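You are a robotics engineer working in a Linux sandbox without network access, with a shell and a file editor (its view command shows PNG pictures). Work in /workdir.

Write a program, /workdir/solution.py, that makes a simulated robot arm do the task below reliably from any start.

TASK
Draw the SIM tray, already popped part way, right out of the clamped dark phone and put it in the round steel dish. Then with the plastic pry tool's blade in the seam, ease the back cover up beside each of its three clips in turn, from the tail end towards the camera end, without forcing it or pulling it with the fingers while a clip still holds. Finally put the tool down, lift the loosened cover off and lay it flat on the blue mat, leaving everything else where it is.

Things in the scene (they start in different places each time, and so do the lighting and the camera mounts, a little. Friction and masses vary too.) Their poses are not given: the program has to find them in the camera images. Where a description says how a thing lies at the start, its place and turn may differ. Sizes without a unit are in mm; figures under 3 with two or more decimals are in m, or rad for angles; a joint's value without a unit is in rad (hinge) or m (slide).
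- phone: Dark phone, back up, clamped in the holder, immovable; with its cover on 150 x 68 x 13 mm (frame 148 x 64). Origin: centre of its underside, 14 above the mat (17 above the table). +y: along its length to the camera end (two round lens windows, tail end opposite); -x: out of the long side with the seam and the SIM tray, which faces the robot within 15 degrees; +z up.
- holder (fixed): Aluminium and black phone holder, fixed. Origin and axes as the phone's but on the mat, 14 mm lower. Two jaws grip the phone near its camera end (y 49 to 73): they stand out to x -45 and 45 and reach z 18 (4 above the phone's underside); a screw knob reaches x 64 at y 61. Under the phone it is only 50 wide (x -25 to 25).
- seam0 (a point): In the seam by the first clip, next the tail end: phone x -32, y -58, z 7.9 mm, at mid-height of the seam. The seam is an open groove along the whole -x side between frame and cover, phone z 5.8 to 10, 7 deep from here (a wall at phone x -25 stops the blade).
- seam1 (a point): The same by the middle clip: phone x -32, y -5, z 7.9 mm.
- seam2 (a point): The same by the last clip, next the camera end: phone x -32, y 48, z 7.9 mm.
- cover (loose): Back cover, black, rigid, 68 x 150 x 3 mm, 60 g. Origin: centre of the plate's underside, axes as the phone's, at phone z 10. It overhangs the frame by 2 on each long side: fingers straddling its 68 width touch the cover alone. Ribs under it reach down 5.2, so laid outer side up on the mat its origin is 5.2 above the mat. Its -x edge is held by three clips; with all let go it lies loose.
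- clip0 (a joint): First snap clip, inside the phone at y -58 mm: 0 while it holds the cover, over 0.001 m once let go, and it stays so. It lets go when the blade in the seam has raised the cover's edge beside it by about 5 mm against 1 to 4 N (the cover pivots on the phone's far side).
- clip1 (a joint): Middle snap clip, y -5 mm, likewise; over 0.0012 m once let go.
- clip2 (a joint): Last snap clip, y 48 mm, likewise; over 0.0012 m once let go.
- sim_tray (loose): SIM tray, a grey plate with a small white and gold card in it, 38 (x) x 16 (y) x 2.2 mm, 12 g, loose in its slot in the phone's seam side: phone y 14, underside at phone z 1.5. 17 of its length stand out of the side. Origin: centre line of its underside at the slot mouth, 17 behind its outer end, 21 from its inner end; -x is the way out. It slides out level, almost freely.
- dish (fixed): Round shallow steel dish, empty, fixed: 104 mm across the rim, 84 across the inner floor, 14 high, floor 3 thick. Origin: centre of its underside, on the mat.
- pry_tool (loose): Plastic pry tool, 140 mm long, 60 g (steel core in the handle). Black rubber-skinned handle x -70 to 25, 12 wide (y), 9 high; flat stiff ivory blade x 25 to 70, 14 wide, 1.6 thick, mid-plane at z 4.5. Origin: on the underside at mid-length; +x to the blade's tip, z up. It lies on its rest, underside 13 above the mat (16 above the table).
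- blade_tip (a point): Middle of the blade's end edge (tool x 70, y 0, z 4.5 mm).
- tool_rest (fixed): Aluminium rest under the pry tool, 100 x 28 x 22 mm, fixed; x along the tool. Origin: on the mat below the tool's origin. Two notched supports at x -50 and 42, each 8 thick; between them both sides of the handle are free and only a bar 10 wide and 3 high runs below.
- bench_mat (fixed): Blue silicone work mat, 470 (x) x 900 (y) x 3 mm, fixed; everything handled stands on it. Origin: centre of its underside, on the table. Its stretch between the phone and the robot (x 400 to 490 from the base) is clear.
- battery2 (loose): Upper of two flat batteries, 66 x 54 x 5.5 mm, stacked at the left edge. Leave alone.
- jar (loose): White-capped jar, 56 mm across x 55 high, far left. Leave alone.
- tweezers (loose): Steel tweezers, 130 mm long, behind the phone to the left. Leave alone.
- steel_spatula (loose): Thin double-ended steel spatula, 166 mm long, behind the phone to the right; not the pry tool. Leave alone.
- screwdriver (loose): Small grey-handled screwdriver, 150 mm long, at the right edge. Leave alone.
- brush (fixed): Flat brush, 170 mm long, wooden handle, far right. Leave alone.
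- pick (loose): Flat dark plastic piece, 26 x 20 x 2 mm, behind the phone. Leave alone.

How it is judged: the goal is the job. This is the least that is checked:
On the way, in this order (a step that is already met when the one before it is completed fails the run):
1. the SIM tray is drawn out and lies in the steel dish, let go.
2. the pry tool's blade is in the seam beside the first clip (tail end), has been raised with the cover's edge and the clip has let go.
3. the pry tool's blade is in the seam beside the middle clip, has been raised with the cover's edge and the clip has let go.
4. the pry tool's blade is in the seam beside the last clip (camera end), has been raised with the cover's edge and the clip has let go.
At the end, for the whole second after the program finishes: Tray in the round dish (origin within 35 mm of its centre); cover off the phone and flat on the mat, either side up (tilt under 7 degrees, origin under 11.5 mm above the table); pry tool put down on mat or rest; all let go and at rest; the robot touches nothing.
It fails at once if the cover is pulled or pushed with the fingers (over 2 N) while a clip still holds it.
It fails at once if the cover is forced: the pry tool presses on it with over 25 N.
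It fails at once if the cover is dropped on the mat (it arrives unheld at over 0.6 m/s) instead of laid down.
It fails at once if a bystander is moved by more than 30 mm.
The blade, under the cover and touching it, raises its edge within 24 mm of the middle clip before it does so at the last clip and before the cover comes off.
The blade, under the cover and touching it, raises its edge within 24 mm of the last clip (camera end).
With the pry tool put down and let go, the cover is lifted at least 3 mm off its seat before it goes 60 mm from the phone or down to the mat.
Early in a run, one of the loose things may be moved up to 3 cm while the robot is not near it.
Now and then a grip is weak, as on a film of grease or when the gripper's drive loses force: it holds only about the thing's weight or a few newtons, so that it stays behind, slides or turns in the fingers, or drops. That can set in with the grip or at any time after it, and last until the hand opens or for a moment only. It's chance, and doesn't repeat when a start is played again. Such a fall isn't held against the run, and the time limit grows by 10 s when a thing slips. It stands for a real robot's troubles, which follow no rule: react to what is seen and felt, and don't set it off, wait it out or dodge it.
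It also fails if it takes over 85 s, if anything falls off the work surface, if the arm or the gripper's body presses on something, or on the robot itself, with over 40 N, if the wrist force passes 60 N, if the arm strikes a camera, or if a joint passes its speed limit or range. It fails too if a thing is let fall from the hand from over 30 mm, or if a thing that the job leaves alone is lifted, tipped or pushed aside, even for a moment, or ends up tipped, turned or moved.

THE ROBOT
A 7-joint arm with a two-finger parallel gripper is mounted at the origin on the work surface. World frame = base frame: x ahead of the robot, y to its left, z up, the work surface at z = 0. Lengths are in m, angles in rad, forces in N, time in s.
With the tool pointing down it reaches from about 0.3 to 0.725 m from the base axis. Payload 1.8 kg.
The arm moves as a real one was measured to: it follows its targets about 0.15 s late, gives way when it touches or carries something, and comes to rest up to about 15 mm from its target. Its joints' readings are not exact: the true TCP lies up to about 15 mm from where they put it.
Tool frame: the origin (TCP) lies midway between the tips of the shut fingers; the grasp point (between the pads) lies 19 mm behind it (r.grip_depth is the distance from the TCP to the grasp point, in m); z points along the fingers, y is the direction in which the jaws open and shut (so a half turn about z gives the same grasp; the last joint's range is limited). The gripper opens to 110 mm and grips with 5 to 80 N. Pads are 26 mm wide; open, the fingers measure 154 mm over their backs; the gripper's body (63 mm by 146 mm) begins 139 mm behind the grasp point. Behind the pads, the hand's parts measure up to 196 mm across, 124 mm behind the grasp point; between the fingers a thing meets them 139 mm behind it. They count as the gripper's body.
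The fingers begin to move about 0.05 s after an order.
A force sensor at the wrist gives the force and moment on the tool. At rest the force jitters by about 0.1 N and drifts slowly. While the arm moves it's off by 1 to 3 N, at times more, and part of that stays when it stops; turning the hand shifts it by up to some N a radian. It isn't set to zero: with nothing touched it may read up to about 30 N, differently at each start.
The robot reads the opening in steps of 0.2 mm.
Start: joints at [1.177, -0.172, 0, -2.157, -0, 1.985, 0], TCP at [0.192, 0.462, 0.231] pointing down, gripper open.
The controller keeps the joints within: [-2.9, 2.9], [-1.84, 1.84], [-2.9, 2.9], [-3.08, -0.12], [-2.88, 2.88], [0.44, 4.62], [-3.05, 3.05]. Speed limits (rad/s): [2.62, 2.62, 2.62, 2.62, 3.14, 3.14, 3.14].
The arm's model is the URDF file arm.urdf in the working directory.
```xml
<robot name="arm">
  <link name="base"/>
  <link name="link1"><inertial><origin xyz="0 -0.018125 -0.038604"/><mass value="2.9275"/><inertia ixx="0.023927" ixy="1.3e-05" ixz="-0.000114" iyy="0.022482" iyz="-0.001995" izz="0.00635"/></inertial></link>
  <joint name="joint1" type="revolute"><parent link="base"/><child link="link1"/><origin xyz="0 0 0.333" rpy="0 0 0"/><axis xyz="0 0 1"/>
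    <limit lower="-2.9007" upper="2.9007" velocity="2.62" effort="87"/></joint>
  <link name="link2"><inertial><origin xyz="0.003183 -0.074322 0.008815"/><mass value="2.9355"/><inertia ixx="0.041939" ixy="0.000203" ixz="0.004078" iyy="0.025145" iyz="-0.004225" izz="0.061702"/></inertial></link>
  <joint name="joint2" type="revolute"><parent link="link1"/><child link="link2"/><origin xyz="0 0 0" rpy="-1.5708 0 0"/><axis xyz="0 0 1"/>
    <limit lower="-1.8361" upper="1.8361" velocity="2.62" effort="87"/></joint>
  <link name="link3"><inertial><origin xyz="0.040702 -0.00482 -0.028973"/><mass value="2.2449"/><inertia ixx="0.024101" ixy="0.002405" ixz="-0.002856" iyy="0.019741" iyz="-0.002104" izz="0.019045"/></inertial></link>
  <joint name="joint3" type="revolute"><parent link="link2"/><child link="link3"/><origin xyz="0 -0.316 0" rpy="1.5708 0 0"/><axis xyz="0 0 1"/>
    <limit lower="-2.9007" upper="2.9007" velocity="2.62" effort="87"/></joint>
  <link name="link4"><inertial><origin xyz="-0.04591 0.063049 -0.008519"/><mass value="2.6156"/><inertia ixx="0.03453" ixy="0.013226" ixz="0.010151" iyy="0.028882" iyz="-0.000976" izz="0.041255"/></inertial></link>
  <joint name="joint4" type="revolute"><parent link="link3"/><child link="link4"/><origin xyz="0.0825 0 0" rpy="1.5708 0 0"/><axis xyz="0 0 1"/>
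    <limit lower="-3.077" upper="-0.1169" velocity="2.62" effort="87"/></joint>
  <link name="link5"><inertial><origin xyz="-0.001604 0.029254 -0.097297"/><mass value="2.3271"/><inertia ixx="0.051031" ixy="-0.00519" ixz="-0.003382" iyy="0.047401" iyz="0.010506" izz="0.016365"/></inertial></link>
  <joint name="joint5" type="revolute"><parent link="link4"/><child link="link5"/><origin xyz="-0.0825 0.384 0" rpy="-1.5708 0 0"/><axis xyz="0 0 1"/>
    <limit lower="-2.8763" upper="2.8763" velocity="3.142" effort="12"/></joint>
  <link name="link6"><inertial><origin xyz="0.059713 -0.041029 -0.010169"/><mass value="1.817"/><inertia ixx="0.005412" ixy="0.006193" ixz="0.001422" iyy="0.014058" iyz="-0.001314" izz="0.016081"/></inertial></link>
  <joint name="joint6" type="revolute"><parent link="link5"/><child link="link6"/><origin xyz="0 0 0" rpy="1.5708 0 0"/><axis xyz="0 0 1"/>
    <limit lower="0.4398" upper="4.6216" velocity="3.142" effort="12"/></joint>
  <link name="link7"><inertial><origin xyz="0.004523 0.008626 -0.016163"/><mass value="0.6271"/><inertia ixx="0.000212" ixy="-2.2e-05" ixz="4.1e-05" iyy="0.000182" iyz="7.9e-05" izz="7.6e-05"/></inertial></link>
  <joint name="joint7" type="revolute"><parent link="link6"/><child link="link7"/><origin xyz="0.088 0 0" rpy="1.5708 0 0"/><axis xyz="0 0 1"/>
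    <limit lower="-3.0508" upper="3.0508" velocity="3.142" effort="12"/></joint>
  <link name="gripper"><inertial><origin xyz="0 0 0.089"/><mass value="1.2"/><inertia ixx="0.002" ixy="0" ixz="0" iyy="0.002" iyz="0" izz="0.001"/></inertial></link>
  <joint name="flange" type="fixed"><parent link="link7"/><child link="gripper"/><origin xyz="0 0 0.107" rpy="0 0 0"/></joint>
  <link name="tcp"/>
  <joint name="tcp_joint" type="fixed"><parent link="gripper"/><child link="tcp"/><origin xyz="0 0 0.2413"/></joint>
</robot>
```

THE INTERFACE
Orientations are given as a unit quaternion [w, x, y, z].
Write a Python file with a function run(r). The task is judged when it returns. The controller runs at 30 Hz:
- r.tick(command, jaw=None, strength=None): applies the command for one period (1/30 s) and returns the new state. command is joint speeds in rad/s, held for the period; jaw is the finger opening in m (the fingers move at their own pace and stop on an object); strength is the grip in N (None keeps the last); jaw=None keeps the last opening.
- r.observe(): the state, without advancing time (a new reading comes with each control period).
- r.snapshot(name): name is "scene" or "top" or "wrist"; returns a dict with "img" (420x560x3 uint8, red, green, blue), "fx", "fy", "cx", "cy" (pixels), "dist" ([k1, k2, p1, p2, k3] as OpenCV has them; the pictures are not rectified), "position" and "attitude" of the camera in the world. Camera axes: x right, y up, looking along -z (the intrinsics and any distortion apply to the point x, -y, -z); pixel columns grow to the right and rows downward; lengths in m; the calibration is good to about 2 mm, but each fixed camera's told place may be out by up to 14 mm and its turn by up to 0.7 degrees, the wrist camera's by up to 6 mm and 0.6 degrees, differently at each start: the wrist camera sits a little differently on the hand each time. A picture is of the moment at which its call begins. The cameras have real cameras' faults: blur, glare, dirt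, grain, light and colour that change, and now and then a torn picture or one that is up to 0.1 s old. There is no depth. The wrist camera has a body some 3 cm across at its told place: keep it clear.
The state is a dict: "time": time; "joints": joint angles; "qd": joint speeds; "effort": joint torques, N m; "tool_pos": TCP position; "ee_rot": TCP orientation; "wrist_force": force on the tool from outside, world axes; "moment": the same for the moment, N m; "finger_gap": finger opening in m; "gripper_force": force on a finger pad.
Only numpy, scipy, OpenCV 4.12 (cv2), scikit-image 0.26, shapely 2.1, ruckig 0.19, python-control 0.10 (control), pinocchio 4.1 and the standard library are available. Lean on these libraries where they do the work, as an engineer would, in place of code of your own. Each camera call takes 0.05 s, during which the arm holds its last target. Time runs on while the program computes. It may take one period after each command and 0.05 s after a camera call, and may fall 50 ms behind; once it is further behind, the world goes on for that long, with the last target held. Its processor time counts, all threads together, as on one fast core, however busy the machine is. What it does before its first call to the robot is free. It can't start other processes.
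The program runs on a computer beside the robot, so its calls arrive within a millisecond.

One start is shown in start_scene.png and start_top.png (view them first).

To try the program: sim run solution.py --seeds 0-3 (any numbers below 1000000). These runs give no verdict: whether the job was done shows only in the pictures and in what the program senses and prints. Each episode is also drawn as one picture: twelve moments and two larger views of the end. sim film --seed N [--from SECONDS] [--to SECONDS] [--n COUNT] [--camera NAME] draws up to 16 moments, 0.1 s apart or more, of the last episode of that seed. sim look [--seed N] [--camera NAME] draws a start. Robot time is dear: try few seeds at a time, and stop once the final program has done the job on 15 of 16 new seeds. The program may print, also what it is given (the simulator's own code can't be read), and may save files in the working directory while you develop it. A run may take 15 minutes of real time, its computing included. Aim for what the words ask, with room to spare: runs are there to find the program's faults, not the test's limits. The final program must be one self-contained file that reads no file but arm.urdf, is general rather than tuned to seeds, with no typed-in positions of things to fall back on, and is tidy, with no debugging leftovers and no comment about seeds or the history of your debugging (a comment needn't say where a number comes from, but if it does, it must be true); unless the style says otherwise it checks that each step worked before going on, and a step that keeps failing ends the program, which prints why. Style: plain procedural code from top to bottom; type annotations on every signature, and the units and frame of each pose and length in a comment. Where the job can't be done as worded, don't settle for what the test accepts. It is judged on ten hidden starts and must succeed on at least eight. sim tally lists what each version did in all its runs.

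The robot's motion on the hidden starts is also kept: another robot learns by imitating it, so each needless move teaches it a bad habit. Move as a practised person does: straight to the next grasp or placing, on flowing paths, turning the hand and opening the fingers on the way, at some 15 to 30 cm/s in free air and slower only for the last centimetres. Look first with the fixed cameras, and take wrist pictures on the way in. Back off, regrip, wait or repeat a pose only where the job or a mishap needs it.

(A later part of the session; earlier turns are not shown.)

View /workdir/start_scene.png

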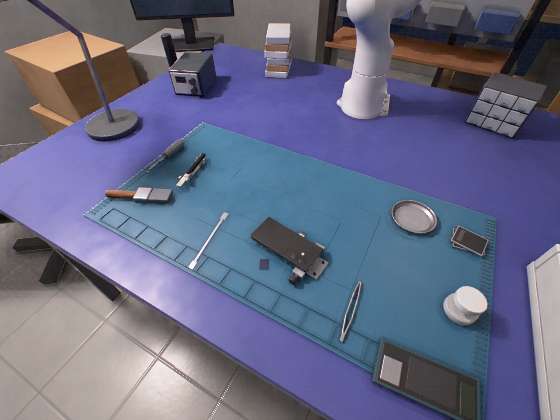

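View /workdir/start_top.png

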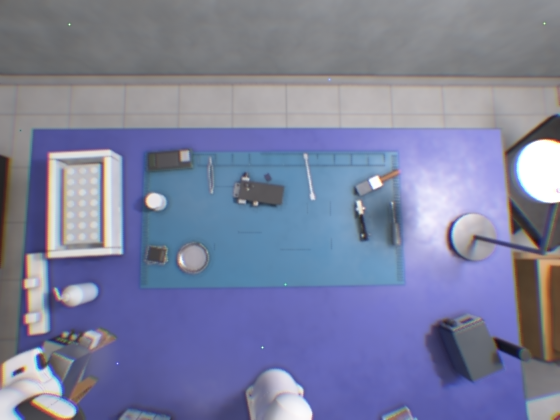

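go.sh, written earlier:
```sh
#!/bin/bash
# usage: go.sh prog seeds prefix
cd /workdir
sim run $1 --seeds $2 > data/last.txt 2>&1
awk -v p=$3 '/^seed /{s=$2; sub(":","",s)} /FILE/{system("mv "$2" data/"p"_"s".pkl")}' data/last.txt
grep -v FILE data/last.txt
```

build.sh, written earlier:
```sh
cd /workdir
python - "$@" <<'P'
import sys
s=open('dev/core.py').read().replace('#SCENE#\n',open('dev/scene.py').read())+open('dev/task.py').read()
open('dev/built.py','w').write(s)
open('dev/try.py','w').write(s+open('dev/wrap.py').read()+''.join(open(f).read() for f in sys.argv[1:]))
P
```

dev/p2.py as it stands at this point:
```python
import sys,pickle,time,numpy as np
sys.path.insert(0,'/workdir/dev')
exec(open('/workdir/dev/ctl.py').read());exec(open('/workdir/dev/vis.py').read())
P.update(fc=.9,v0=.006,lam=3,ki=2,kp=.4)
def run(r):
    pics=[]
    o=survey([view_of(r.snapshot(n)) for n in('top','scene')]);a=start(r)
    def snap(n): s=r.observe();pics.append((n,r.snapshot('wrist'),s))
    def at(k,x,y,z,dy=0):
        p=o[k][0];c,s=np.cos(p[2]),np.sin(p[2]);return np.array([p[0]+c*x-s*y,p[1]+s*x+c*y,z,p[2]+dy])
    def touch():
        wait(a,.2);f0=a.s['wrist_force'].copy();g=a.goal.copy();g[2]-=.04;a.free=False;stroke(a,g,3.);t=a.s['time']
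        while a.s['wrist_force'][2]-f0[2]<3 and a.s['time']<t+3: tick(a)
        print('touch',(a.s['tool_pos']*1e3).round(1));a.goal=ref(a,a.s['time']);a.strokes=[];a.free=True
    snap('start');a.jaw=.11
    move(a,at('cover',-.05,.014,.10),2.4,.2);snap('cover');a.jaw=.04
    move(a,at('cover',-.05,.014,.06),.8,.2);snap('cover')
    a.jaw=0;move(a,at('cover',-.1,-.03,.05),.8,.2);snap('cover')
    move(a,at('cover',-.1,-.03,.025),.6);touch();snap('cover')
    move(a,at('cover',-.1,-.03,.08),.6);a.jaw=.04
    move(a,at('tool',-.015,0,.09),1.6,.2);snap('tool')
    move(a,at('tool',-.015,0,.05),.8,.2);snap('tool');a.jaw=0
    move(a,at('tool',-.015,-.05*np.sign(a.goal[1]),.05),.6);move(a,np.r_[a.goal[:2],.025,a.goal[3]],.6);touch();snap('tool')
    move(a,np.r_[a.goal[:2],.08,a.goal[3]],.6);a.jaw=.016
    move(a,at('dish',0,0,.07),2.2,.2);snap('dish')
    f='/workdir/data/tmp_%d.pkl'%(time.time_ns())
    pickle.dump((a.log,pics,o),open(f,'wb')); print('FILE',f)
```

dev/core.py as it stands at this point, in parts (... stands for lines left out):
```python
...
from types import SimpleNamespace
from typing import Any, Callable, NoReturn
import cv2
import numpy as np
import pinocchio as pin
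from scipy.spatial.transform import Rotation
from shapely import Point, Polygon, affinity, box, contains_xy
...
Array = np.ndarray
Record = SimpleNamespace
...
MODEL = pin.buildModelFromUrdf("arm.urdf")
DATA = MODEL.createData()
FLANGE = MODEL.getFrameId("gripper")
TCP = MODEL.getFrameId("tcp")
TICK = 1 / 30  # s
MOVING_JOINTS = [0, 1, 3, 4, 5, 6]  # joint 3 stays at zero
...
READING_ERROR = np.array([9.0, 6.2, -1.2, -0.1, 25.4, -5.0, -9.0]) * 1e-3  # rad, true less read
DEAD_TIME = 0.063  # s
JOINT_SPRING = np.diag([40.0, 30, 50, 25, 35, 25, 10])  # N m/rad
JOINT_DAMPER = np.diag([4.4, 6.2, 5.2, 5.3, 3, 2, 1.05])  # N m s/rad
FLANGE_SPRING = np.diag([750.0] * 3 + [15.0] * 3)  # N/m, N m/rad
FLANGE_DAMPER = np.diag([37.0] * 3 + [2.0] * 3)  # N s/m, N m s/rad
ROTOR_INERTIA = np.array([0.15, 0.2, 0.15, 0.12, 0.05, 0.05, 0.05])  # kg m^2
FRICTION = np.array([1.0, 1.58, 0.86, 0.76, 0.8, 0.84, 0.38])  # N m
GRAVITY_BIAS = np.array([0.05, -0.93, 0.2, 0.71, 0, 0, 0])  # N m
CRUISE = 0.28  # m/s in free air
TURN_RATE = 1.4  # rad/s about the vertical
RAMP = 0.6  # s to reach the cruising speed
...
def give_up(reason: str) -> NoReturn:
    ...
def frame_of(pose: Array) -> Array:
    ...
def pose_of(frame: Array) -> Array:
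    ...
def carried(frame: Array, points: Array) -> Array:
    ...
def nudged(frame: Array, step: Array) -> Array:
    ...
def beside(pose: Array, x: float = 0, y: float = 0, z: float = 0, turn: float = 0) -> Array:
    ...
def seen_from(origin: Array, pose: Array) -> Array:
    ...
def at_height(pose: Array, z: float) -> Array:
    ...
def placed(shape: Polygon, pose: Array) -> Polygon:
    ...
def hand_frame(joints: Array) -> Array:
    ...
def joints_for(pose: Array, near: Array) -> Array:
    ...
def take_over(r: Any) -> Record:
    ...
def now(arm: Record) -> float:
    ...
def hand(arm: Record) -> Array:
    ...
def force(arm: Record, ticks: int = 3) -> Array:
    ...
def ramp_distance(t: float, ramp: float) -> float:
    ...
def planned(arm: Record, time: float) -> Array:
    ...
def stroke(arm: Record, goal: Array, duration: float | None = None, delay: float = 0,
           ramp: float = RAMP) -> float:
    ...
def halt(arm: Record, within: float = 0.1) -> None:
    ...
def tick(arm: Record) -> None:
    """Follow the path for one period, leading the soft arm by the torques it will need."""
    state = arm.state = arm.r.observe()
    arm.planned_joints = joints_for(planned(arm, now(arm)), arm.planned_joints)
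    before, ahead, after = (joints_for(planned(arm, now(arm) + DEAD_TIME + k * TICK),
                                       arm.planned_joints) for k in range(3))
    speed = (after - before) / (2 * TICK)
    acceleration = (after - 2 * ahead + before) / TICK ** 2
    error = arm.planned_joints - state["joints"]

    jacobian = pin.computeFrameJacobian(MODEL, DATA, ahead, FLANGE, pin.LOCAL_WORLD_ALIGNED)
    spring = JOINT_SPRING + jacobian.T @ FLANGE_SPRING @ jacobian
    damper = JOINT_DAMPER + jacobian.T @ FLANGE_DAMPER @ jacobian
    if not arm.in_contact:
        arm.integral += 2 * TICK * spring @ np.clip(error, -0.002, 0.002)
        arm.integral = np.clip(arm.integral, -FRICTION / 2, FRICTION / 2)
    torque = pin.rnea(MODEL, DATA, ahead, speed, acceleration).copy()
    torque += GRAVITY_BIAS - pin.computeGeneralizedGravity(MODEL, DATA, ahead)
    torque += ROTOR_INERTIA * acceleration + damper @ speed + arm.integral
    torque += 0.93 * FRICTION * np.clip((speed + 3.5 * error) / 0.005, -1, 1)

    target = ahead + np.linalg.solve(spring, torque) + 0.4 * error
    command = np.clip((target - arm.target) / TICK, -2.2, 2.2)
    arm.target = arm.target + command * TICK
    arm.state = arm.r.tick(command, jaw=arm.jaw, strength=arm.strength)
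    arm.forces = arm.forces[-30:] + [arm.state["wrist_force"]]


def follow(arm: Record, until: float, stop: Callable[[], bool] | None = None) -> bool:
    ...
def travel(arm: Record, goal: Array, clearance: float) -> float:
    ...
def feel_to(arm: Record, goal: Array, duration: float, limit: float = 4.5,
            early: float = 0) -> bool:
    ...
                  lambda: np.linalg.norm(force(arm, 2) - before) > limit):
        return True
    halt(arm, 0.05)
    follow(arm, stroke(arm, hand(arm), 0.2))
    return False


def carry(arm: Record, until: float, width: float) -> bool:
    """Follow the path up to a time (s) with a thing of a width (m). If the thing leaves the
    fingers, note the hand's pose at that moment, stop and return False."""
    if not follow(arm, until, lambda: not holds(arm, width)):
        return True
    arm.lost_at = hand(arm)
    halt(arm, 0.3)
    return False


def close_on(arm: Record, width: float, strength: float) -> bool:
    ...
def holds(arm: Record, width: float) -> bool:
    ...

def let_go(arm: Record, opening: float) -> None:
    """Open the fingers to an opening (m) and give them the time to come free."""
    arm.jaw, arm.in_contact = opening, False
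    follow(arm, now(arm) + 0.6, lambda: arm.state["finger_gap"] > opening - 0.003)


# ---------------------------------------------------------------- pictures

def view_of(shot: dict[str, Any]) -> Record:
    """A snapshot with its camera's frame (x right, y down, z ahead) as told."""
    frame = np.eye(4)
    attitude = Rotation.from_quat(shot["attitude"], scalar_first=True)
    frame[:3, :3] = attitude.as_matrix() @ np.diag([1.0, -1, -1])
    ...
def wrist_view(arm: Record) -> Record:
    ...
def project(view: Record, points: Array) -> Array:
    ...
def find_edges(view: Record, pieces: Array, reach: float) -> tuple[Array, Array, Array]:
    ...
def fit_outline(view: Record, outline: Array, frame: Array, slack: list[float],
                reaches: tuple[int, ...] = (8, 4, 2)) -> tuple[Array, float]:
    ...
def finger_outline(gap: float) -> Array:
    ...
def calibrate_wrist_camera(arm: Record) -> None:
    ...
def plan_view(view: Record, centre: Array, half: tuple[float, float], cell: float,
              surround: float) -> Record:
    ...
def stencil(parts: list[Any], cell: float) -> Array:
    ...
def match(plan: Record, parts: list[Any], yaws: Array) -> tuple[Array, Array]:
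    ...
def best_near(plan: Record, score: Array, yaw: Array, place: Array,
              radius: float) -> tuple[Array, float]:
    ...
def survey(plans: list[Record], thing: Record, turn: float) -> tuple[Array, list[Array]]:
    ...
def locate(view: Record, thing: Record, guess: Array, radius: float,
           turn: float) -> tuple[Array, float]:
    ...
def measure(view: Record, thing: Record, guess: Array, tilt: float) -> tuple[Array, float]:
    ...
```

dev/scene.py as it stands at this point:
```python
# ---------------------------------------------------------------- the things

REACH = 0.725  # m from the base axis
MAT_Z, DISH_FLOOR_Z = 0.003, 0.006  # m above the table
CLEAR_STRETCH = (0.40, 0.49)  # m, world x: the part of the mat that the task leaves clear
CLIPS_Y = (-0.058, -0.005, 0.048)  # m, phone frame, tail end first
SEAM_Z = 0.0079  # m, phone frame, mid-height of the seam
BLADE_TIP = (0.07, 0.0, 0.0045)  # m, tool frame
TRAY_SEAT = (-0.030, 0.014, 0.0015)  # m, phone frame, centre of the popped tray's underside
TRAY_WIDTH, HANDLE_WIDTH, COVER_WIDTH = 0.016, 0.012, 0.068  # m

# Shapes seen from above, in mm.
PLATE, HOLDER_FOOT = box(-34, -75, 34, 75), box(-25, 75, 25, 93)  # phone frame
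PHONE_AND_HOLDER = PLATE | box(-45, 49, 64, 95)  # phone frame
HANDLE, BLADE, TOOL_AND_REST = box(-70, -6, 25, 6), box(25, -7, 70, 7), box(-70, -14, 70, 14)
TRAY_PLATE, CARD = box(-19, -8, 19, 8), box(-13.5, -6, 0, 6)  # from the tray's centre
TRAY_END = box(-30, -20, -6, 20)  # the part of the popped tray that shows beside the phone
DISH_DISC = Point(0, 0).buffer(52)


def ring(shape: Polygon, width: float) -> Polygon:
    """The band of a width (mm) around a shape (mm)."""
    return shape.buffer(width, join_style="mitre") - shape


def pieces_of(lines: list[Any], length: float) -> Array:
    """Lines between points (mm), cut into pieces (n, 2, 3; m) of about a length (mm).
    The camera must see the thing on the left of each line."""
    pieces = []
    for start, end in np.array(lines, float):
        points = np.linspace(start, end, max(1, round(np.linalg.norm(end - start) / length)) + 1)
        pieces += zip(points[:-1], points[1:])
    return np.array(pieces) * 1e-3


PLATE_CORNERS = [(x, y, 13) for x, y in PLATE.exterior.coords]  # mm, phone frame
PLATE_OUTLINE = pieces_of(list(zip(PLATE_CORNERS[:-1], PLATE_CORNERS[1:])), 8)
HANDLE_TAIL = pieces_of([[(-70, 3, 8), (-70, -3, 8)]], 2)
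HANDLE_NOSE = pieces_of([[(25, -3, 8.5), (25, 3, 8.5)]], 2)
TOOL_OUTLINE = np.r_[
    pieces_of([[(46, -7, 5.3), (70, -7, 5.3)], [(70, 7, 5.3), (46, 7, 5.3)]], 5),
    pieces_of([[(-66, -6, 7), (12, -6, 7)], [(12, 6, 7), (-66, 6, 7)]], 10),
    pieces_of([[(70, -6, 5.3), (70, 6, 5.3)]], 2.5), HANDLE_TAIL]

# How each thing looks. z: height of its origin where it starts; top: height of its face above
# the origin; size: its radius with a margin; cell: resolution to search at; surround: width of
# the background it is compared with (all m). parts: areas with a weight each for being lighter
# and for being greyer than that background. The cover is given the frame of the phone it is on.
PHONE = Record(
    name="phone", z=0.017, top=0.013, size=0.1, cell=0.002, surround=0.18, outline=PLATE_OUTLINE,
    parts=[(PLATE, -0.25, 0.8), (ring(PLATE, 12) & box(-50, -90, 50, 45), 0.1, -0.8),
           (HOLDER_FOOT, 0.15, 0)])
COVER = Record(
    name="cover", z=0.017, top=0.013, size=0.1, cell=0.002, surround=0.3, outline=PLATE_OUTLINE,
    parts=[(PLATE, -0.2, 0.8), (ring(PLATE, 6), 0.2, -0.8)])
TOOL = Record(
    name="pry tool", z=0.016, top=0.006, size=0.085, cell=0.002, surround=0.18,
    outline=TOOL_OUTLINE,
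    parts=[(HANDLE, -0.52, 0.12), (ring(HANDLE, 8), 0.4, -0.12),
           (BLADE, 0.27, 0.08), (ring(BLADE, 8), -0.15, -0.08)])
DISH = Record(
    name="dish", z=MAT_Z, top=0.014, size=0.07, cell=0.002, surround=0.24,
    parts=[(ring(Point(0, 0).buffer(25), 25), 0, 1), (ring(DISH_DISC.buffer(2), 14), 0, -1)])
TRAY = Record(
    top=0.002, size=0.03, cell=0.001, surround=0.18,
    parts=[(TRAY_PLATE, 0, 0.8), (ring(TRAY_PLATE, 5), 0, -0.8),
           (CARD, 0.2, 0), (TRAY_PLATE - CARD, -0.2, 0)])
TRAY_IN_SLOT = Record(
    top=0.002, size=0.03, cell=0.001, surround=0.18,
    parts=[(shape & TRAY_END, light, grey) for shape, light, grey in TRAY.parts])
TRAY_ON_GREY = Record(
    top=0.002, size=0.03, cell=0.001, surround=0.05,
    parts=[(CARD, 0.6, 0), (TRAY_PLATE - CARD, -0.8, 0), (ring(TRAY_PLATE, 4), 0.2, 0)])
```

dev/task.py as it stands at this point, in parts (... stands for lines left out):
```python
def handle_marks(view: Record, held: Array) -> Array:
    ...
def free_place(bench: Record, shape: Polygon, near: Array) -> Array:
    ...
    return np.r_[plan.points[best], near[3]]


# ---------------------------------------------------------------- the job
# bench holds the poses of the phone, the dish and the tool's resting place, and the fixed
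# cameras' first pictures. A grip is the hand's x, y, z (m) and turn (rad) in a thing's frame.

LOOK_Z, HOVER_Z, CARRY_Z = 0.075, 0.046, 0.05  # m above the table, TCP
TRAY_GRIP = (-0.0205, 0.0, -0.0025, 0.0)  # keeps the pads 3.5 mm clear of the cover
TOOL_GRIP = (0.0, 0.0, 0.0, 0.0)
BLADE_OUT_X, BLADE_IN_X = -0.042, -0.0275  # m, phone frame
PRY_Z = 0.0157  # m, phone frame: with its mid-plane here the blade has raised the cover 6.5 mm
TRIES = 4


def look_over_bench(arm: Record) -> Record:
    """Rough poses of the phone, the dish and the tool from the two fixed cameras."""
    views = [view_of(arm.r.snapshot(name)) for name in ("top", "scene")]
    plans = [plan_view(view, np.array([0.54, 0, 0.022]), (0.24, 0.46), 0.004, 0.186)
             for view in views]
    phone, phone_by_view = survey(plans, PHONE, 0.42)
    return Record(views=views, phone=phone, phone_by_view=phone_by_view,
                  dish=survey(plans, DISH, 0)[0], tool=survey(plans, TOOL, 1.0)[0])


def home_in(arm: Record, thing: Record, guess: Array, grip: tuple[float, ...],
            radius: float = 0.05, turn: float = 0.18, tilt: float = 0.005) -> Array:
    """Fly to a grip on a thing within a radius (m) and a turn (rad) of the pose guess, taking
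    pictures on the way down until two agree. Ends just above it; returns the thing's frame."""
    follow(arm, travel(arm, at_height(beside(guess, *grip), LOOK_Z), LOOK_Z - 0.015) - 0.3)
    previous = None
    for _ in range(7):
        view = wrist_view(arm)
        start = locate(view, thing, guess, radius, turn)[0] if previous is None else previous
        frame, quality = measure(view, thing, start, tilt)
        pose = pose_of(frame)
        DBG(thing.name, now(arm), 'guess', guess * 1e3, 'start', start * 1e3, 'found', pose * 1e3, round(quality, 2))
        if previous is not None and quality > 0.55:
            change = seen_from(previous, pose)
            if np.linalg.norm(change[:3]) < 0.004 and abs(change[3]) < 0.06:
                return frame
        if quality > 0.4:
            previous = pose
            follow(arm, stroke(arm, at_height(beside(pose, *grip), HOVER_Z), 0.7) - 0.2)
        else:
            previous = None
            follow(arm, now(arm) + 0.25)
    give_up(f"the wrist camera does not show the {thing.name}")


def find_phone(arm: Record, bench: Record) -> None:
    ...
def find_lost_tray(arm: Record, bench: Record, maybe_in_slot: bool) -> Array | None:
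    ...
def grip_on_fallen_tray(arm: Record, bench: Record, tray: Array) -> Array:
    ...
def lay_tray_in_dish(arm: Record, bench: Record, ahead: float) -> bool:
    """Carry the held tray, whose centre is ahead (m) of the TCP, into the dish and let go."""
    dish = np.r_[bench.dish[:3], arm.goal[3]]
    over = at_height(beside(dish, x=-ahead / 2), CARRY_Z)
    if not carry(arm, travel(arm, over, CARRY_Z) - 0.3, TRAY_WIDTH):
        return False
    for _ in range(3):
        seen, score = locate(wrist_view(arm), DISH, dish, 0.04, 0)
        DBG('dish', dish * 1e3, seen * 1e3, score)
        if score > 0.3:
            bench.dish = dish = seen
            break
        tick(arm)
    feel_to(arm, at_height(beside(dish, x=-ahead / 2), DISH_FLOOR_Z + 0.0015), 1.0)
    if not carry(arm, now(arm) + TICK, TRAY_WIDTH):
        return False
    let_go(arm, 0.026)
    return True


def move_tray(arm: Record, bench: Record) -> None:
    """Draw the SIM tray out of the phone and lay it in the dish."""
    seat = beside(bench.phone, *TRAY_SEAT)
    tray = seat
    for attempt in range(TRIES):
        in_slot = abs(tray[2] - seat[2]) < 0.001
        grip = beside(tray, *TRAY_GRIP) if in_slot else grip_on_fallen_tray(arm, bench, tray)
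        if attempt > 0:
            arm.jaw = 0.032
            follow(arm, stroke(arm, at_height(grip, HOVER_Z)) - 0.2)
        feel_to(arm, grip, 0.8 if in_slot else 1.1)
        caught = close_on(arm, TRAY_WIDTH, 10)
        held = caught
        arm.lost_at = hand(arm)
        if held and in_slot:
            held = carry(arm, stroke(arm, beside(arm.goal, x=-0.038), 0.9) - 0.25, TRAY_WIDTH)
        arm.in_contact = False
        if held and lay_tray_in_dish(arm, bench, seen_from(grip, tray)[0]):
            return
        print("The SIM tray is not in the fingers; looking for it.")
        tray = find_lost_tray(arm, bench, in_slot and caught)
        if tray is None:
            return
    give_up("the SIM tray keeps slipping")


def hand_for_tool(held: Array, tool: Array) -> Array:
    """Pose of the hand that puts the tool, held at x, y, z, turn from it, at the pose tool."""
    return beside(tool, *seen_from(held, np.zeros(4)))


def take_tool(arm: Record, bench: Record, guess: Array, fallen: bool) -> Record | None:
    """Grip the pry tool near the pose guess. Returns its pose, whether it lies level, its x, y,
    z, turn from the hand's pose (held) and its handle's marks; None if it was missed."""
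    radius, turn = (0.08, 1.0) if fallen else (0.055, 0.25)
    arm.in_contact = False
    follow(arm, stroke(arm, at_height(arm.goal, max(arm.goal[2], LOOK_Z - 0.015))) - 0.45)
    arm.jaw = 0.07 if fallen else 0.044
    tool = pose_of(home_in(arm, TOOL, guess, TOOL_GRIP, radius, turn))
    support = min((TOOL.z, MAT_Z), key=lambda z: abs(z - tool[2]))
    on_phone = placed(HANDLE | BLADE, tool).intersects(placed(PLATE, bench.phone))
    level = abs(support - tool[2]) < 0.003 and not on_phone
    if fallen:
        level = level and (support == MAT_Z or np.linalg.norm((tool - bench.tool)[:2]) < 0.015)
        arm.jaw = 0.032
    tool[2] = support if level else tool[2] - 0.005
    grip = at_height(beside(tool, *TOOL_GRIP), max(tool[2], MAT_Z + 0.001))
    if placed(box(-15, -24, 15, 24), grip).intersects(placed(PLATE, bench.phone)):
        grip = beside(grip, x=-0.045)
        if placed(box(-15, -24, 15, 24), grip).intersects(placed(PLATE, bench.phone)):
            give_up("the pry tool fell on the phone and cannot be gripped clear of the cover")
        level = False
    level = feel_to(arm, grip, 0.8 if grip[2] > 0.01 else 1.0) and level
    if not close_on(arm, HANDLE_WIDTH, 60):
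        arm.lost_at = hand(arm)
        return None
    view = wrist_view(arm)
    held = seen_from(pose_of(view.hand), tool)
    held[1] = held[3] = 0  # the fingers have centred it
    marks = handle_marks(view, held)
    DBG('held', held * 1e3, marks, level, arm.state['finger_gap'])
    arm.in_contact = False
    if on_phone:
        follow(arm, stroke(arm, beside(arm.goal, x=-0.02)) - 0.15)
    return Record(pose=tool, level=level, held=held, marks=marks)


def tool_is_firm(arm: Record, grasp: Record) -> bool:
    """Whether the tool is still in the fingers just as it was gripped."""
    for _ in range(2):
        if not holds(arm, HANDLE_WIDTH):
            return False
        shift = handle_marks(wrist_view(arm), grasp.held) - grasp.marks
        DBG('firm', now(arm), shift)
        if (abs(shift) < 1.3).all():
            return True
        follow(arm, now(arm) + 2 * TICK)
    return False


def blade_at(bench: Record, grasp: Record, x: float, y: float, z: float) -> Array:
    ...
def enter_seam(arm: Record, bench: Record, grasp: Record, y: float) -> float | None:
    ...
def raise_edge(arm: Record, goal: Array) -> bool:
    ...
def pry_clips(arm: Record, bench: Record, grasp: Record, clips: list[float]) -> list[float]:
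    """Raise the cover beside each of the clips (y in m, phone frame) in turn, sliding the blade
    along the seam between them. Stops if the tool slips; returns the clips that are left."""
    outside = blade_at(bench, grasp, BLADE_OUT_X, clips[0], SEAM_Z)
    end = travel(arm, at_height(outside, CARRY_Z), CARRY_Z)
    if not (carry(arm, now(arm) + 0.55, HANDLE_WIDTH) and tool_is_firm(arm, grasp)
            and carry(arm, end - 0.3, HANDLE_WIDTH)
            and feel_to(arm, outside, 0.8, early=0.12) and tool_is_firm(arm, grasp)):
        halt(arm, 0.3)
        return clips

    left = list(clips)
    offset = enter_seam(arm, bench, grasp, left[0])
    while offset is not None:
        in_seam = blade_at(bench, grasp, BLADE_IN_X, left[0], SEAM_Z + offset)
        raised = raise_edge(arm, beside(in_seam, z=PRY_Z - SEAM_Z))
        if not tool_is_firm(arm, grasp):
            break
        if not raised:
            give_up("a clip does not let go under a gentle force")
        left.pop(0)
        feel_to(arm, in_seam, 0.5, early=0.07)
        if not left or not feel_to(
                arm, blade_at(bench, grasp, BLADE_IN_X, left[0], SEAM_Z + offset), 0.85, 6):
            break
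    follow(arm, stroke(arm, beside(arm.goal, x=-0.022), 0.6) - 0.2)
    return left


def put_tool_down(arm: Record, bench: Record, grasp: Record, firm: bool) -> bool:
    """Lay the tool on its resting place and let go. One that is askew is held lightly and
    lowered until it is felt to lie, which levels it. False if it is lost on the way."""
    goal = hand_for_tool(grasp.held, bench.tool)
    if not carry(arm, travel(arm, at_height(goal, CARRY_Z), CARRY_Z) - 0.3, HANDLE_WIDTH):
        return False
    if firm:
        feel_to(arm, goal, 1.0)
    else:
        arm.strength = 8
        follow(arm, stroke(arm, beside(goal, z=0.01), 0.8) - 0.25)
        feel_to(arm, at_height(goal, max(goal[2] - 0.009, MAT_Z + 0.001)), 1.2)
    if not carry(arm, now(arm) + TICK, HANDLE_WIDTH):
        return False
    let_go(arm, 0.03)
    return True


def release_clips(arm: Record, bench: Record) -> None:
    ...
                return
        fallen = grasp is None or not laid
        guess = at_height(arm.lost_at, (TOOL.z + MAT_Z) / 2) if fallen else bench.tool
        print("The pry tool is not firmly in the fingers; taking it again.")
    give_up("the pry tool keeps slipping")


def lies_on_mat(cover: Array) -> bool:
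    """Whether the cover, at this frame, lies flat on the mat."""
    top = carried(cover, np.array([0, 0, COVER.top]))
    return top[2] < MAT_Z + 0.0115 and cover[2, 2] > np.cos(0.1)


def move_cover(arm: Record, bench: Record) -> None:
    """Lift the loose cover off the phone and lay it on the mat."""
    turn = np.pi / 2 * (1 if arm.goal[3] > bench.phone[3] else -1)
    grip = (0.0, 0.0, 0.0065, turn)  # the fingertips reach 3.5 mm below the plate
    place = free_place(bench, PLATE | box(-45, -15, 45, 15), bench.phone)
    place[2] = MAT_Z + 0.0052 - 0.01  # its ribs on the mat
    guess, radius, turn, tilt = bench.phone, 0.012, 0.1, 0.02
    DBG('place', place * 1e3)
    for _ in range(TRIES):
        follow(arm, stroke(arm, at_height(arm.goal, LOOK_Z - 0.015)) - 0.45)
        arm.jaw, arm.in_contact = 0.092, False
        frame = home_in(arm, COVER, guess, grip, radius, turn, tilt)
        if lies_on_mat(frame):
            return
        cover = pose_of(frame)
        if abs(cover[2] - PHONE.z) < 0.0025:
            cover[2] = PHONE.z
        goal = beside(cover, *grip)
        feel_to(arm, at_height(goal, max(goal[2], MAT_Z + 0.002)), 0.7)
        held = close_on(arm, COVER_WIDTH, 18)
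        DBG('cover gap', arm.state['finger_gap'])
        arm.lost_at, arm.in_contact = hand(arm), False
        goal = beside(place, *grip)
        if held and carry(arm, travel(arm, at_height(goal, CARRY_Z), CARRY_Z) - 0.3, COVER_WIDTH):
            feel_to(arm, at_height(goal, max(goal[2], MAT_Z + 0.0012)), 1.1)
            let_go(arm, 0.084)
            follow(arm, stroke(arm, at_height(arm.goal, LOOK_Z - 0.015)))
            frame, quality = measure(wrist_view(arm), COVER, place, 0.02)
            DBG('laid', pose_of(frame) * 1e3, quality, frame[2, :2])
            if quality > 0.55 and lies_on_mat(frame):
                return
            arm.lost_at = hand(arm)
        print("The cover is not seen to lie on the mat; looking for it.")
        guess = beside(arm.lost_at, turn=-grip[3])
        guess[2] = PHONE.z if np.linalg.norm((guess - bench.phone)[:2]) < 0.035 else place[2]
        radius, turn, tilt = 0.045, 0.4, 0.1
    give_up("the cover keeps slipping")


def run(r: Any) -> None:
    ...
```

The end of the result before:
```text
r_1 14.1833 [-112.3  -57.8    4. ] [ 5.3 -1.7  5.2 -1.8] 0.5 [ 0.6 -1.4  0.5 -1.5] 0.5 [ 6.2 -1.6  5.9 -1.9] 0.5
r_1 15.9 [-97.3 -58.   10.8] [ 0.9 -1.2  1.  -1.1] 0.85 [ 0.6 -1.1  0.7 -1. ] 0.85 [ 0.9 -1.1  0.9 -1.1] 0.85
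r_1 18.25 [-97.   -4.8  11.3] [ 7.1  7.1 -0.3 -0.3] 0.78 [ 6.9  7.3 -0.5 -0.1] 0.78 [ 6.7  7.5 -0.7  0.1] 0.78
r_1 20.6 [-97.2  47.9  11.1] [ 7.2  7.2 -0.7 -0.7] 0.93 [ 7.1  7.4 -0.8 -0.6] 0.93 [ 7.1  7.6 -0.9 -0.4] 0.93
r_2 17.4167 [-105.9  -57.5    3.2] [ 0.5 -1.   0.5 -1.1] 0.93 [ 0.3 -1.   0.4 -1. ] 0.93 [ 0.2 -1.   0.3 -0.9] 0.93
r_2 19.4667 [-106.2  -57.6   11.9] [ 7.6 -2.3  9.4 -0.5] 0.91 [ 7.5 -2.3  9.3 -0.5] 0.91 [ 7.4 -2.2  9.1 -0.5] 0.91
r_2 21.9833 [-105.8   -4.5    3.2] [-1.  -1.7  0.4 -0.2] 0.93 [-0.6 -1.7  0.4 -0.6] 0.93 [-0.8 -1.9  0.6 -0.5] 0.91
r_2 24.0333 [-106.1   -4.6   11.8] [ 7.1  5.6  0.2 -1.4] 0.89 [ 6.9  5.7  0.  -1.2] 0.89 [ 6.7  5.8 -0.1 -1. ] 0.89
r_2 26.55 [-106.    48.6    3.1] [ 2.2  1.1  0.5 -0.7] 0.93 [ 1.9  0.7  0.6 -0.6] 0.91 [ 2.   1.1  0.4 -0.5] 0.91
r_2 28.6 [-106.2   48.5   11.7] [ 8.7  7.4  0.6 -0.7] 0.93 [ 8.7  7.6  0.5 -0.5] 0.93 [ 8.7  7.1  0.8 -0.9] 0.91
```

```bash
cd /workdir; python - <<'E'
import pickle,cv2,numpy as np
out=[]
for nm,ts in(('r_1',(15.9,18.25)),('r_2',(17.4167,19.4667))):
    log,pics,ph=pickle.load(open(f'data/{nm}.pkl','rb'))
    out.append(np.hstack([cv2.resize(np.clip(min(pics,key=lambda p:abs(p[2]['time']-t))[1]['img'][0:200,0:440]*(1.8 if nm=='r_1' else 1),0,255).astype('u1'),None,fx=2.2,fy=2.2,interpolation=cv2.INTER_CUBIC) for t in ts]))
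cv2.imwrite('pics/a.png',np.vstack(out)[...,::-1])
E
```

View /workdir/pics/a.png

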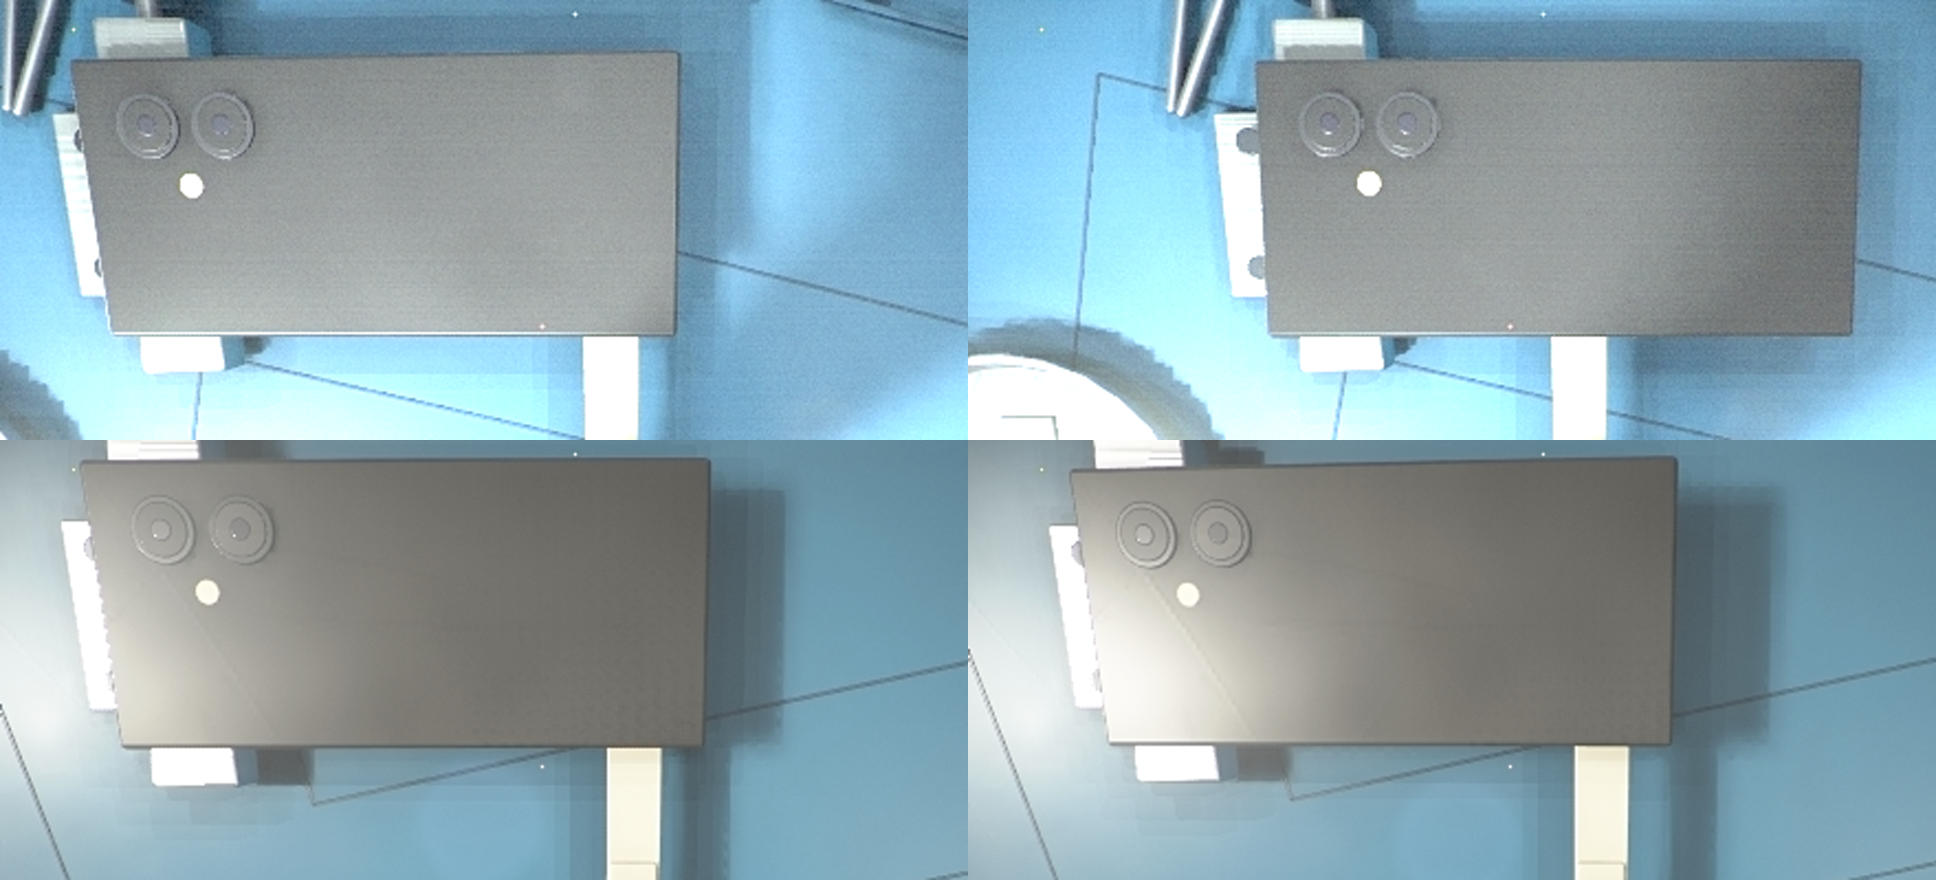

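```bash
cd /workdir; cat > dev/ed.py <<'E'
class Ed:
    def __init__(s,f): s.f='/workdir/dev/'+f; s.s=open(s.f).read()
    def rep(s,a,b,n=1):
        assert s.s.count(a)==n,(a,s.s.count(a)); s.s=s.s.replace(a,b); s.save()
    def between(s,a,b,new):
        i=s.s.index(a); j=s.s.index(b,i) if b else len(s.s); s.s=s.s[:i]+new+s.s[j:]; s.save()
    def save(s): open(s.f,'w').write(s.s)
E
cd dev; python - <<'E'
from ed import Ed
c=Ed('core.py')
c.between('def carry(','# ---------------------------------------------------------------- pictures','''def holds(arm: Record) -> bool:
    """Whether something keeps the fingers apart."""
    return arm.state["finger_gap"] > 0.003


def carry(arm: Record, until: float) -> bool:
    """Follow the path up to a time (s) with a thing in the fingers. If it leaves them, note the
    hand's pose at that moment, stop and return False."""
    if not follow(arm, until, lambda: not holds(arm)):
        return True
    arm.lost_at = hand(arm)
    halt(arm, 0.3)
    return False


def let_go(arm: Record, opening: float) -> None:
    """Open the fingers to an opening (m) and give them the time to come free."""
    arm.jaw, arm.in_contact = opening, False
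    follow(arm, now(arm) + 0.6, lambda: arm.state["finger_gap"] > opening - 0.003)


def close_on(arm: Record, width: float, strength: float) -> bool:
    """Shut the fingers gently on a thing of a width (m) with a strength (N), and once more if
    the grip feels weak. If nothing is caught, open them again and return False."""
    for _ in range(2):
        arm.jaw, arm.strength, arm.in_contact = width - 0.002, strength, True
        follow(arm, now(arm) + 0.3, lambda: arm.state["finger_gap"] < width + 0.002)
        arm.jaw = 0.0
        follow(arm, now(arm) + 0.2)
        if not holds(arm) or arm.state["gripper_force"] > 0.6 * strength:
            break
        let_go(arm, width + 0.012)
    else:
        arm.jaw = 0.0
        follow(arm, now(arm) + 0.3)
    arm.lost_at = hand(arm)
    if holds(arm):
        return True
    let_go(arm, width + 0.012)
    return False


''')
c.rep('''    arm.forces = arm.forces[-30:] + [arm.state["wrist_force"]]
''','''    arm.forces = arm.forces[-30:] + [arm.state["wrist_force"]]
''')
s=Ed('scene.py')
s.rep('''
# How each thing looks.''','''EDGE_OUTLINE = np.r_[  # of the tool lying on its narrow side
    pieces_of([[(46, -0.8, 13), (70, -0.8, 13)], [(70, 0.8, 13), (46, 0.8, 13)]], 5),
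    pieces_of([[(-66, -4.5, 10), (12, -4.5, 10)], [(12, 4.5, 10), (-66, 4.5, 10)]], 10),
    pieces_of([[(-70, 2.5, 11), (-70, -2.5, 11)], [(25, -2.5, 11), (25, 2.5, 11)]], 1.7)]

# How each thing looks.''')
s.rep('''DISH = Record(''','''TOOL_ON_EDGE = Record(
    name="pry tool", z=0.016, top=0.011, size=0.085, cell=0.002, surround=0.18,
    outline=EDGE_OUTLINE,
    parts=[(box(-70, -4.5, 25, 4.5), -0.6, 0.15), (ring(box(-70, -4.5, 25, 4.5), 8), 0.5, -0.15),
           (box(25, -1.5, 70, 1.5), 0.25, 0), (ring(box(25, -1.5, 70, 1.5), 6), -0.15, 0)])
DISH = Record(''')
t=Ed('task.py')
t.s=t.s.replace(", TRAY_WIDTH):\n        return False","):\n        return False").replace("- 0.25, TRAY_WIDTH)","- 0.25)").replace(", HANDLE_WIDTH)",")").replace("- 0.3, COVER_WIDTH)","- 0.3)")
t.rep("LOOK_Z, HOVER_Z, CARRY_Z = 0.075, 0.046, 0.05","LOOK_Z, HOVER_Z, CARRY_Z = 0.08, 0.042, 0.044")
t.rep("TOOL_GRIP = (0.0, 0.0, 0.0, 0.0)","TOOL_GRIP = (-0.012, 0.0, -0.003, 0.0)  # near its centre of mass")
t.rep("PRY_Z = 0.0157  # m, phone frame: with its mid-plane here the blade has raised the cover 6.5 mm","PRY_Z = 0.0154  # m, phone frame: with its mid-plane here the blade has raised the cover 6.2 mm")
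t.rep('''LOOK_Z - 0.015) - 0.3)
    previous''','''0) - 0.3)
    previous''')
t.rep('''            follow(arm, stroke(arm, at_height(beside(pose, *grip), HOVER_Z), 0.7) - 0.2)
''','''            above = at_height(beside(pose, *grip), arm.goal[2])
            aligned = stroke(arm, above, 0.4 + 4 * np.linalg.norm((above - arm.goal)[:3])
                             + abs(above[3] - arm.goal[3]) / TURN_RATE)
            stroke(arm, at_height(above, HOVER_Z), aligned - now(arm) + 0.35)
            follow(arm, aligned - 0.06)
''')
t.rep("< 0.004 and abs(change[3])","< 0.0035 and abs(change[3])")
t.rep('''        arm.lost_at = hand(arm)
        if held and in_slot''','''        if held and in_slot''')
t.between('def take_tool','def tool_is_firm','''def find_fallen_tool(arm: Record) -> tuple[Record, Array]:
    """Look where the tool left the fingers. Returns how it lies (flat or on edge) and its pose."""
    guess = at_height(beside(arm.lost_at, x=-TOOL_GRIP[0]), (TOOL.z + MAT_Z) / 2)
    let_go(arm, 0.02)
    arm.jaw = 0.07 if arm.goal[2] > 0.032 else 0.03
    follow(arm, stroke(arm, at_height(arm.goal, LOOK_Z)) - 0.35)
    arm.jaw = 0.09
    follow(arm, stroke(arm, at_height(beside(guess, x=-0.03), LOOK_Z)))
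    for _ in range(3):
        view = wrist_view(arm)
        rough = locate(view, TOOL, guess, 0.08, 1.0)[0]
        fits = []
        for thing in (TOOL, TOOL_ON_EDGE):
            frame, quality = measure(view, thing, locate(view, thing, rough, 0.015, 0.12)[0], 0.005)
            fits.append((quality, thing, pose_of(frame)))
        DBG('fallen', now(arm), rough * 1e3, *[(round(f[0], 2), f[2] * 1e3) for f in fits])
        quality, thing, pose = max(fits, key=lambda fit: fit[0])
        if quality > 0.5:
            return thing, pose
        follow(arm, now(arm) + 0.2)
    give_up("the pry tool fell and is not to be seen")


def take_tool(arm: Record, bench: Record, thing: Record, guess: Array) -> Record | None:
    """Grip the pry tool near the pose guess. Returns its pose, whether it lies level, its x, y,
    z, turn from the hand's pose (held) and its handle's marks; None if it was missed."""
    follow(arm, stroke(arm, at_height(arm.goal, LOOK_Z)) - 0.55)
    arm.jaw = 0.044
    tool = pose_of(home_in(arm, thing, guess, TOOL_GRIP, 0.055, 0.25))
    cover = placed(PLATE, bench.phone)
    at_phone = placed(HANDLE | BLADE, tool).intersects(cover)
    support = min((TOOL.z, MAT_Z), key=lambda z: abs(z - tool[2]))
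    level = abs(support - tool[2]) < 0.003 and not at_phone and thing is TOOL
    if bench.tool_seen and support == TOOL.z:
        level = level and np.linalg.norm((tool - bench.tool)[:2]) < 0.015
    tool[2] = support if level else tool[2] - 0.003

    for x in (0, -0.025, -0.05):  # m along the handle
        grip = beside(beside(tool, *TOOL_GRIP), x=x)
        if placed(box(-15, -28, 15, 28), grip).disjoint(cover):
            break
    else:
        give_up("the pry tool fell on the phone and cannot be gripped clear of the cover")
    if support == MAT_Z:
        arm.jaw = 0.028
    grip[2] = max(grip[2], MAT_Z + 0.0008)
    level = feel_to(arm, grip, 0.85 if support == TOOL.z else 1.1) and level and x == 0
    if not close_on(arm, HANDLE_WIDTH, 40):
        return None
    view = wrist_view(arm)
    held = seen_from(pose_of(view.hand), tool)
    held[1] = held[3] = 0  # the fingers have centred it
    marks = handle_marks(view, held)
    DBG('held', held * 1e3, marks, level, arm.state['finger_gap'])
    arm.in_contact = False
    if at_phone:
        follow(arm, stroke(arm, beside(arm.goal, x=-0.02)) - 0.15)
    return Record(pose=tool, level=level, held=held, marks=marks)


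''')
t.between('def put_tool_down','def lies_on_mat','''def put_tool_down(arm: Record, grasp: Record, place: Array, firm: bool) -> bool:
    """Lay the tool at the pose place and let go. One that is askew is held lightly and lowered
    until it is felt to lie, which levels it. False if it is lost on the way."""
    goal = hand_for_tool(grasp.held, place)
    if not carry(arm, travel(arm, at_height(goal, CARRY_Z), CARRY_Z) - 0.3):
        return False
    if firm:
        feel_to(arm, at_height(goal, max(goal[2], MAT_Z + 0.0008)), 1.0)
    else:
        arm.strength = 8
        follow(arm, stroke(arm, beside(goal, z=0.012), 0.8) - 0.25)
        feel_to(arm, at_height(goal, max(goal[2] - 0.006, MAT_Z + 0.0008)), 1.2)
    if not carry(arm, now(arm) + TICK):
        return False
    let_go(arm, 0.032)
    arm.lost_at = hand(arm)
    return True


def topple_tool(arm: Record) -> None:
    """Tip over the tool that stands on edge between the open fingers, with a rising push."""
    follow(arm, stroke(arm, at_height(beside(arm.goal, y=0.01), MAT_Z + 0.005), 0.5) - 0.1)
    follow(arm, stroke(arm, beside(arm.goal, y=0.015, z=0.0065), 0.8))
    arm.lost_at = beside(hand(arm), y=-0.014)


def release_clips(arm: Record, bench: Record) -> None:
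    """Take the pry tool, ease the three clips open with it and put it back."""
    clips = list(CLIPS_Y)
    thing, guess = TOOL, bench.tool
    for _ in range(TRIES + 2):
        grasp = take_tool(arm, bench, thing, guess)
        laid = False
        if grasp is not None and thing is TOOL_ON_EDGE:
            if put_tool_down(arm, grasp, free_place(bench, TOOL_AND_REST, grasp.pose), False):
                topple_tool(arm)
        elif grasp is not None:
            if not bench.tool_seen:
                bench.tool = grasp.pose if grasp.level else free_place(bench, TOOL_AND_REST, guess)
                bench.tool_seen = True
            if grasp.level and clips:
                clips = pry_clips(arm, bench, grasp, clips)
            laid = holds(arm) and put_tool_down(arm, grasp, bench.tool, grasp.level and not clips)
            if laid and not clips:
                return
        print("The pry tool is not firmly in the fingers; taking it again.")
        thing, guess = find_fallen_tool(arm)
    give_up("the pry tool keeps slipping")


''')
t.rep("dish=survey(plans, DISH, 0)[0], tool=survey(plans, TOOL, 1.0)[0])","dish=survey(plans, DISH, 0)[0], tool=survey(plans, TOOL, 1.0)[0], tool_seen=False)")
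t.rep("close_on(arm, COVER_WIDTH, 18)","close_on(arm, COVER_WIDTH, 12)")
t.rep("arm.lost_at, arm.in_contact = hand(arm), False","arm.in_contact = False")
t.rep("< 0.0025:\n            cover[2]","< 0.004:\n            cover[2]")
t.rep("follow(arm, stroke(arm, at_height(arm.goal, LOOK_Z - 0.015)) - 0.45)\n        arm.jaw, arm.in_contact","follow(arm, stroke(arm, at_height(arm.goal, LOOK_Z)) - 0.55)\n        arm.jaw, arm.in_contact")
E
cd ..; cat > dev/drop.py <<'E'

def _run(r):
    arm = take_over(r); bench = look_over_bench(arm); calibrate_wrist_camera(arm); find_phone(arm, bench); r.phone = bench.phone
    thing, guess = TOOL, bench.tool; rng = np.random.default_rng(1)
    while now(arm) < 72:
        grasp = take_tool(arm, bench, thing, guess)
        if grasp is not None and thing is TOOL_ON_EDGE:
            print('RIGHTING')
            if put_tool_down(arm, grasp, free_place(bench, TOOL_AND_REST, grasp.pose), False): topple_tool(arm)
        elif grasp is not None:
            if not bench.tool_seen: bench.tool = grasp.pose; bench.tool_seen = True
            sgn = -1 if arm.goal[1] > 0 else 1
            end = travel(arm, np.array([.46, sgn * .15, CARRY_Z, 0]), CARRY_Z)
            if carry(arm, end - rng.uniform(.3, .6)):
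                arm.jaw = .0135; follow(arm, now(arm) + .17); arm.jaw = 0; carry(arm, end + .3)
        thing, guess = find_fallen_tool(arm); print('EDGE' if thing is TOOL_ON_EDGE else 'FLAT')
E
bash dev/build.sh dev/drop.py; dev/go.sh dev/try.py 1 d | grep -v "^    pry tool"
```

```text
seed 1: ran (64.93 s, 1.7 s of it while the program computed)
  peaks (forces smoothed over 0.04 s; joint_speed as a share of its limit): {'wrist_N': 4.58, 'joint_speed': 0.34}
  printed:
    phone 2.8833 guess [679.1  74.7  17.  280. ] start [681.1  72.7  17.  230. ] found [681.   72.3  16.8 242. ] 0.74
    phone 3.3333 guess [679.1  74.7  17.  280. ] start [681.   72.3  16.8 242. ] found [680.9  72.3  17.1 243.9] 0.83
    held [12.1  0.   2.9  0. ] [0.1 0.5] True 0.0092
    fallen 10.3 [ 470.8  170.4    9.5 -116.1] (0.97, array([ 471.4,  169.8,    4. , -112.7])) (0.5, array([469.2, 173.1,  -5.1, -45.8]))
    FLAT
    held [11.9  0.  -0.7  0. ] [0.9 3.1] True 0.0092
    fallen 16.2333 [ 470.8 -156.3    9.5 -123.8] (1.0, array([ 470.2, -156.9,    2.7, -144.8])) (0.5, array([ 469.2, -159.3,   -1.4, -204.7]))
    FLAT
    held [12.1  0.  -0.7  0. ] [0.5 0.3] True 0.0092
    fallen 22.3333 [ 472.4  166.8    9.5 -352.9] (1.0, array([ 472.7,  166.4,    2.9, -357.9])) (0.56, array([ 471.1,  164.2,   -1.3, -426.5]))
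    FLAT
    held [12.2  0.  -0.6  0. ] [0.5 0.4] True 0.0092
    fallen 28.4417 [ 472.8 -146.3    9.5  104.6] (0.38, array([ 475.2, -144.8,    6.5,   93.9])) (1.0, array([ 470.6, -147.1,   -7. ,   24.9]))
    EDGE
    held [ 12.1   0.  -14.5   0. ] [nan 3.1] False 0.0064
    RIGHTING
    fallen 36.5583 [ 476.2 -140.5    9.5   25.9] (1.0, array([ 475.8, -140.4,    2.8,   12.5])) (0.5, array([ 475.1, -142.8,   -1.6,  -49.9]))
    FLAT
    held [12.2  0.  -0.7  0. ] [0.5 0.4] True 0.0065
    fallen 42.9833 [ 470.3  170.2    9.5 -471.6] (1.0, array([ 470.4,  170.7,    2.8, -467.7])) (0.59, array([ 468.7,  168.8,   -1.4, -532.6]))
    FLAT
    held [12.2  0.  -0.6  0. ] [0.3 0.4] True 0.0065
    fallen 49.3167 [ 474.9 -193.4    9.5   58.4] (0.82, array([ 475.7, -194.3,    6.4,   60.4])) (0.47, array([ 474.6, -197. ,    0.6,   44.9]))
    FLAT
    held [12.1  0.  -0.6  0. ] [-2.5  2.3] False 0.0052
    fallen 57.15 [ 517.3 -200.8    9.5  -58.6] (0.56, array([ 516.7, -202.3,    7.1,   -1.2])) (0.34, array([ 524.9, -199.4,    8.7, -117.5]))
    FLAT
    fallen 62.9 [ 497.2 -208.3    9.5   50.5] (0.29, array([ 497.5, -203.1,   10.4,   -3.2])) (0.28, array([ 496.9, -202.6,   10.9,   27. ]))
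    fallen 63.1083 [ 497.2 -208.3    9.5   50.5] (0.29, array([ 498.9, -203.1,   11.4,   -6.6])) (0.28, array([ 496.8, -202.7,   10.6,   28.7]))
    fallen 63.325 [ 497.2 -208.3    9.5   50.5] (0.32, array([ 500.9, -203.4,    9.6,  -31.3])) (0.28, array([ 496.8, -202.6,   10.8,   27.9]))
    Traceback (most recent call last):
      File "/workdir/dev/try.py", line 1060, in run
        try: _run(w)
             ~~~~^^^
      File "/workdir/dev/try.py", line 1080, in _run
        thing, guess = find_fallen_tool(arm); print('EDGE' if thing is TOOL_ON_EDGE else 'FLAT')
                       ~~~~~~~~~~~~~~~~^^^^^
      File "/workdir/dev/try.py", line 818, in find_fallen_tool
        give_up("the pry tool fell and is not to be seen")
        ~~~~~~~^^^^^^^^^^^^^^^^^^^^^^^^^^^^^^^^^^^^^^^^^^^
      File "/workdir/dev/try.py", line 132, in give_up
        raise RuntimeError(reason)
    RuntimeError: the pry tool fell and is not to be seen
    
seed 1 drawn, picture: /workdir/pics/film_27_1.png
1 run
```

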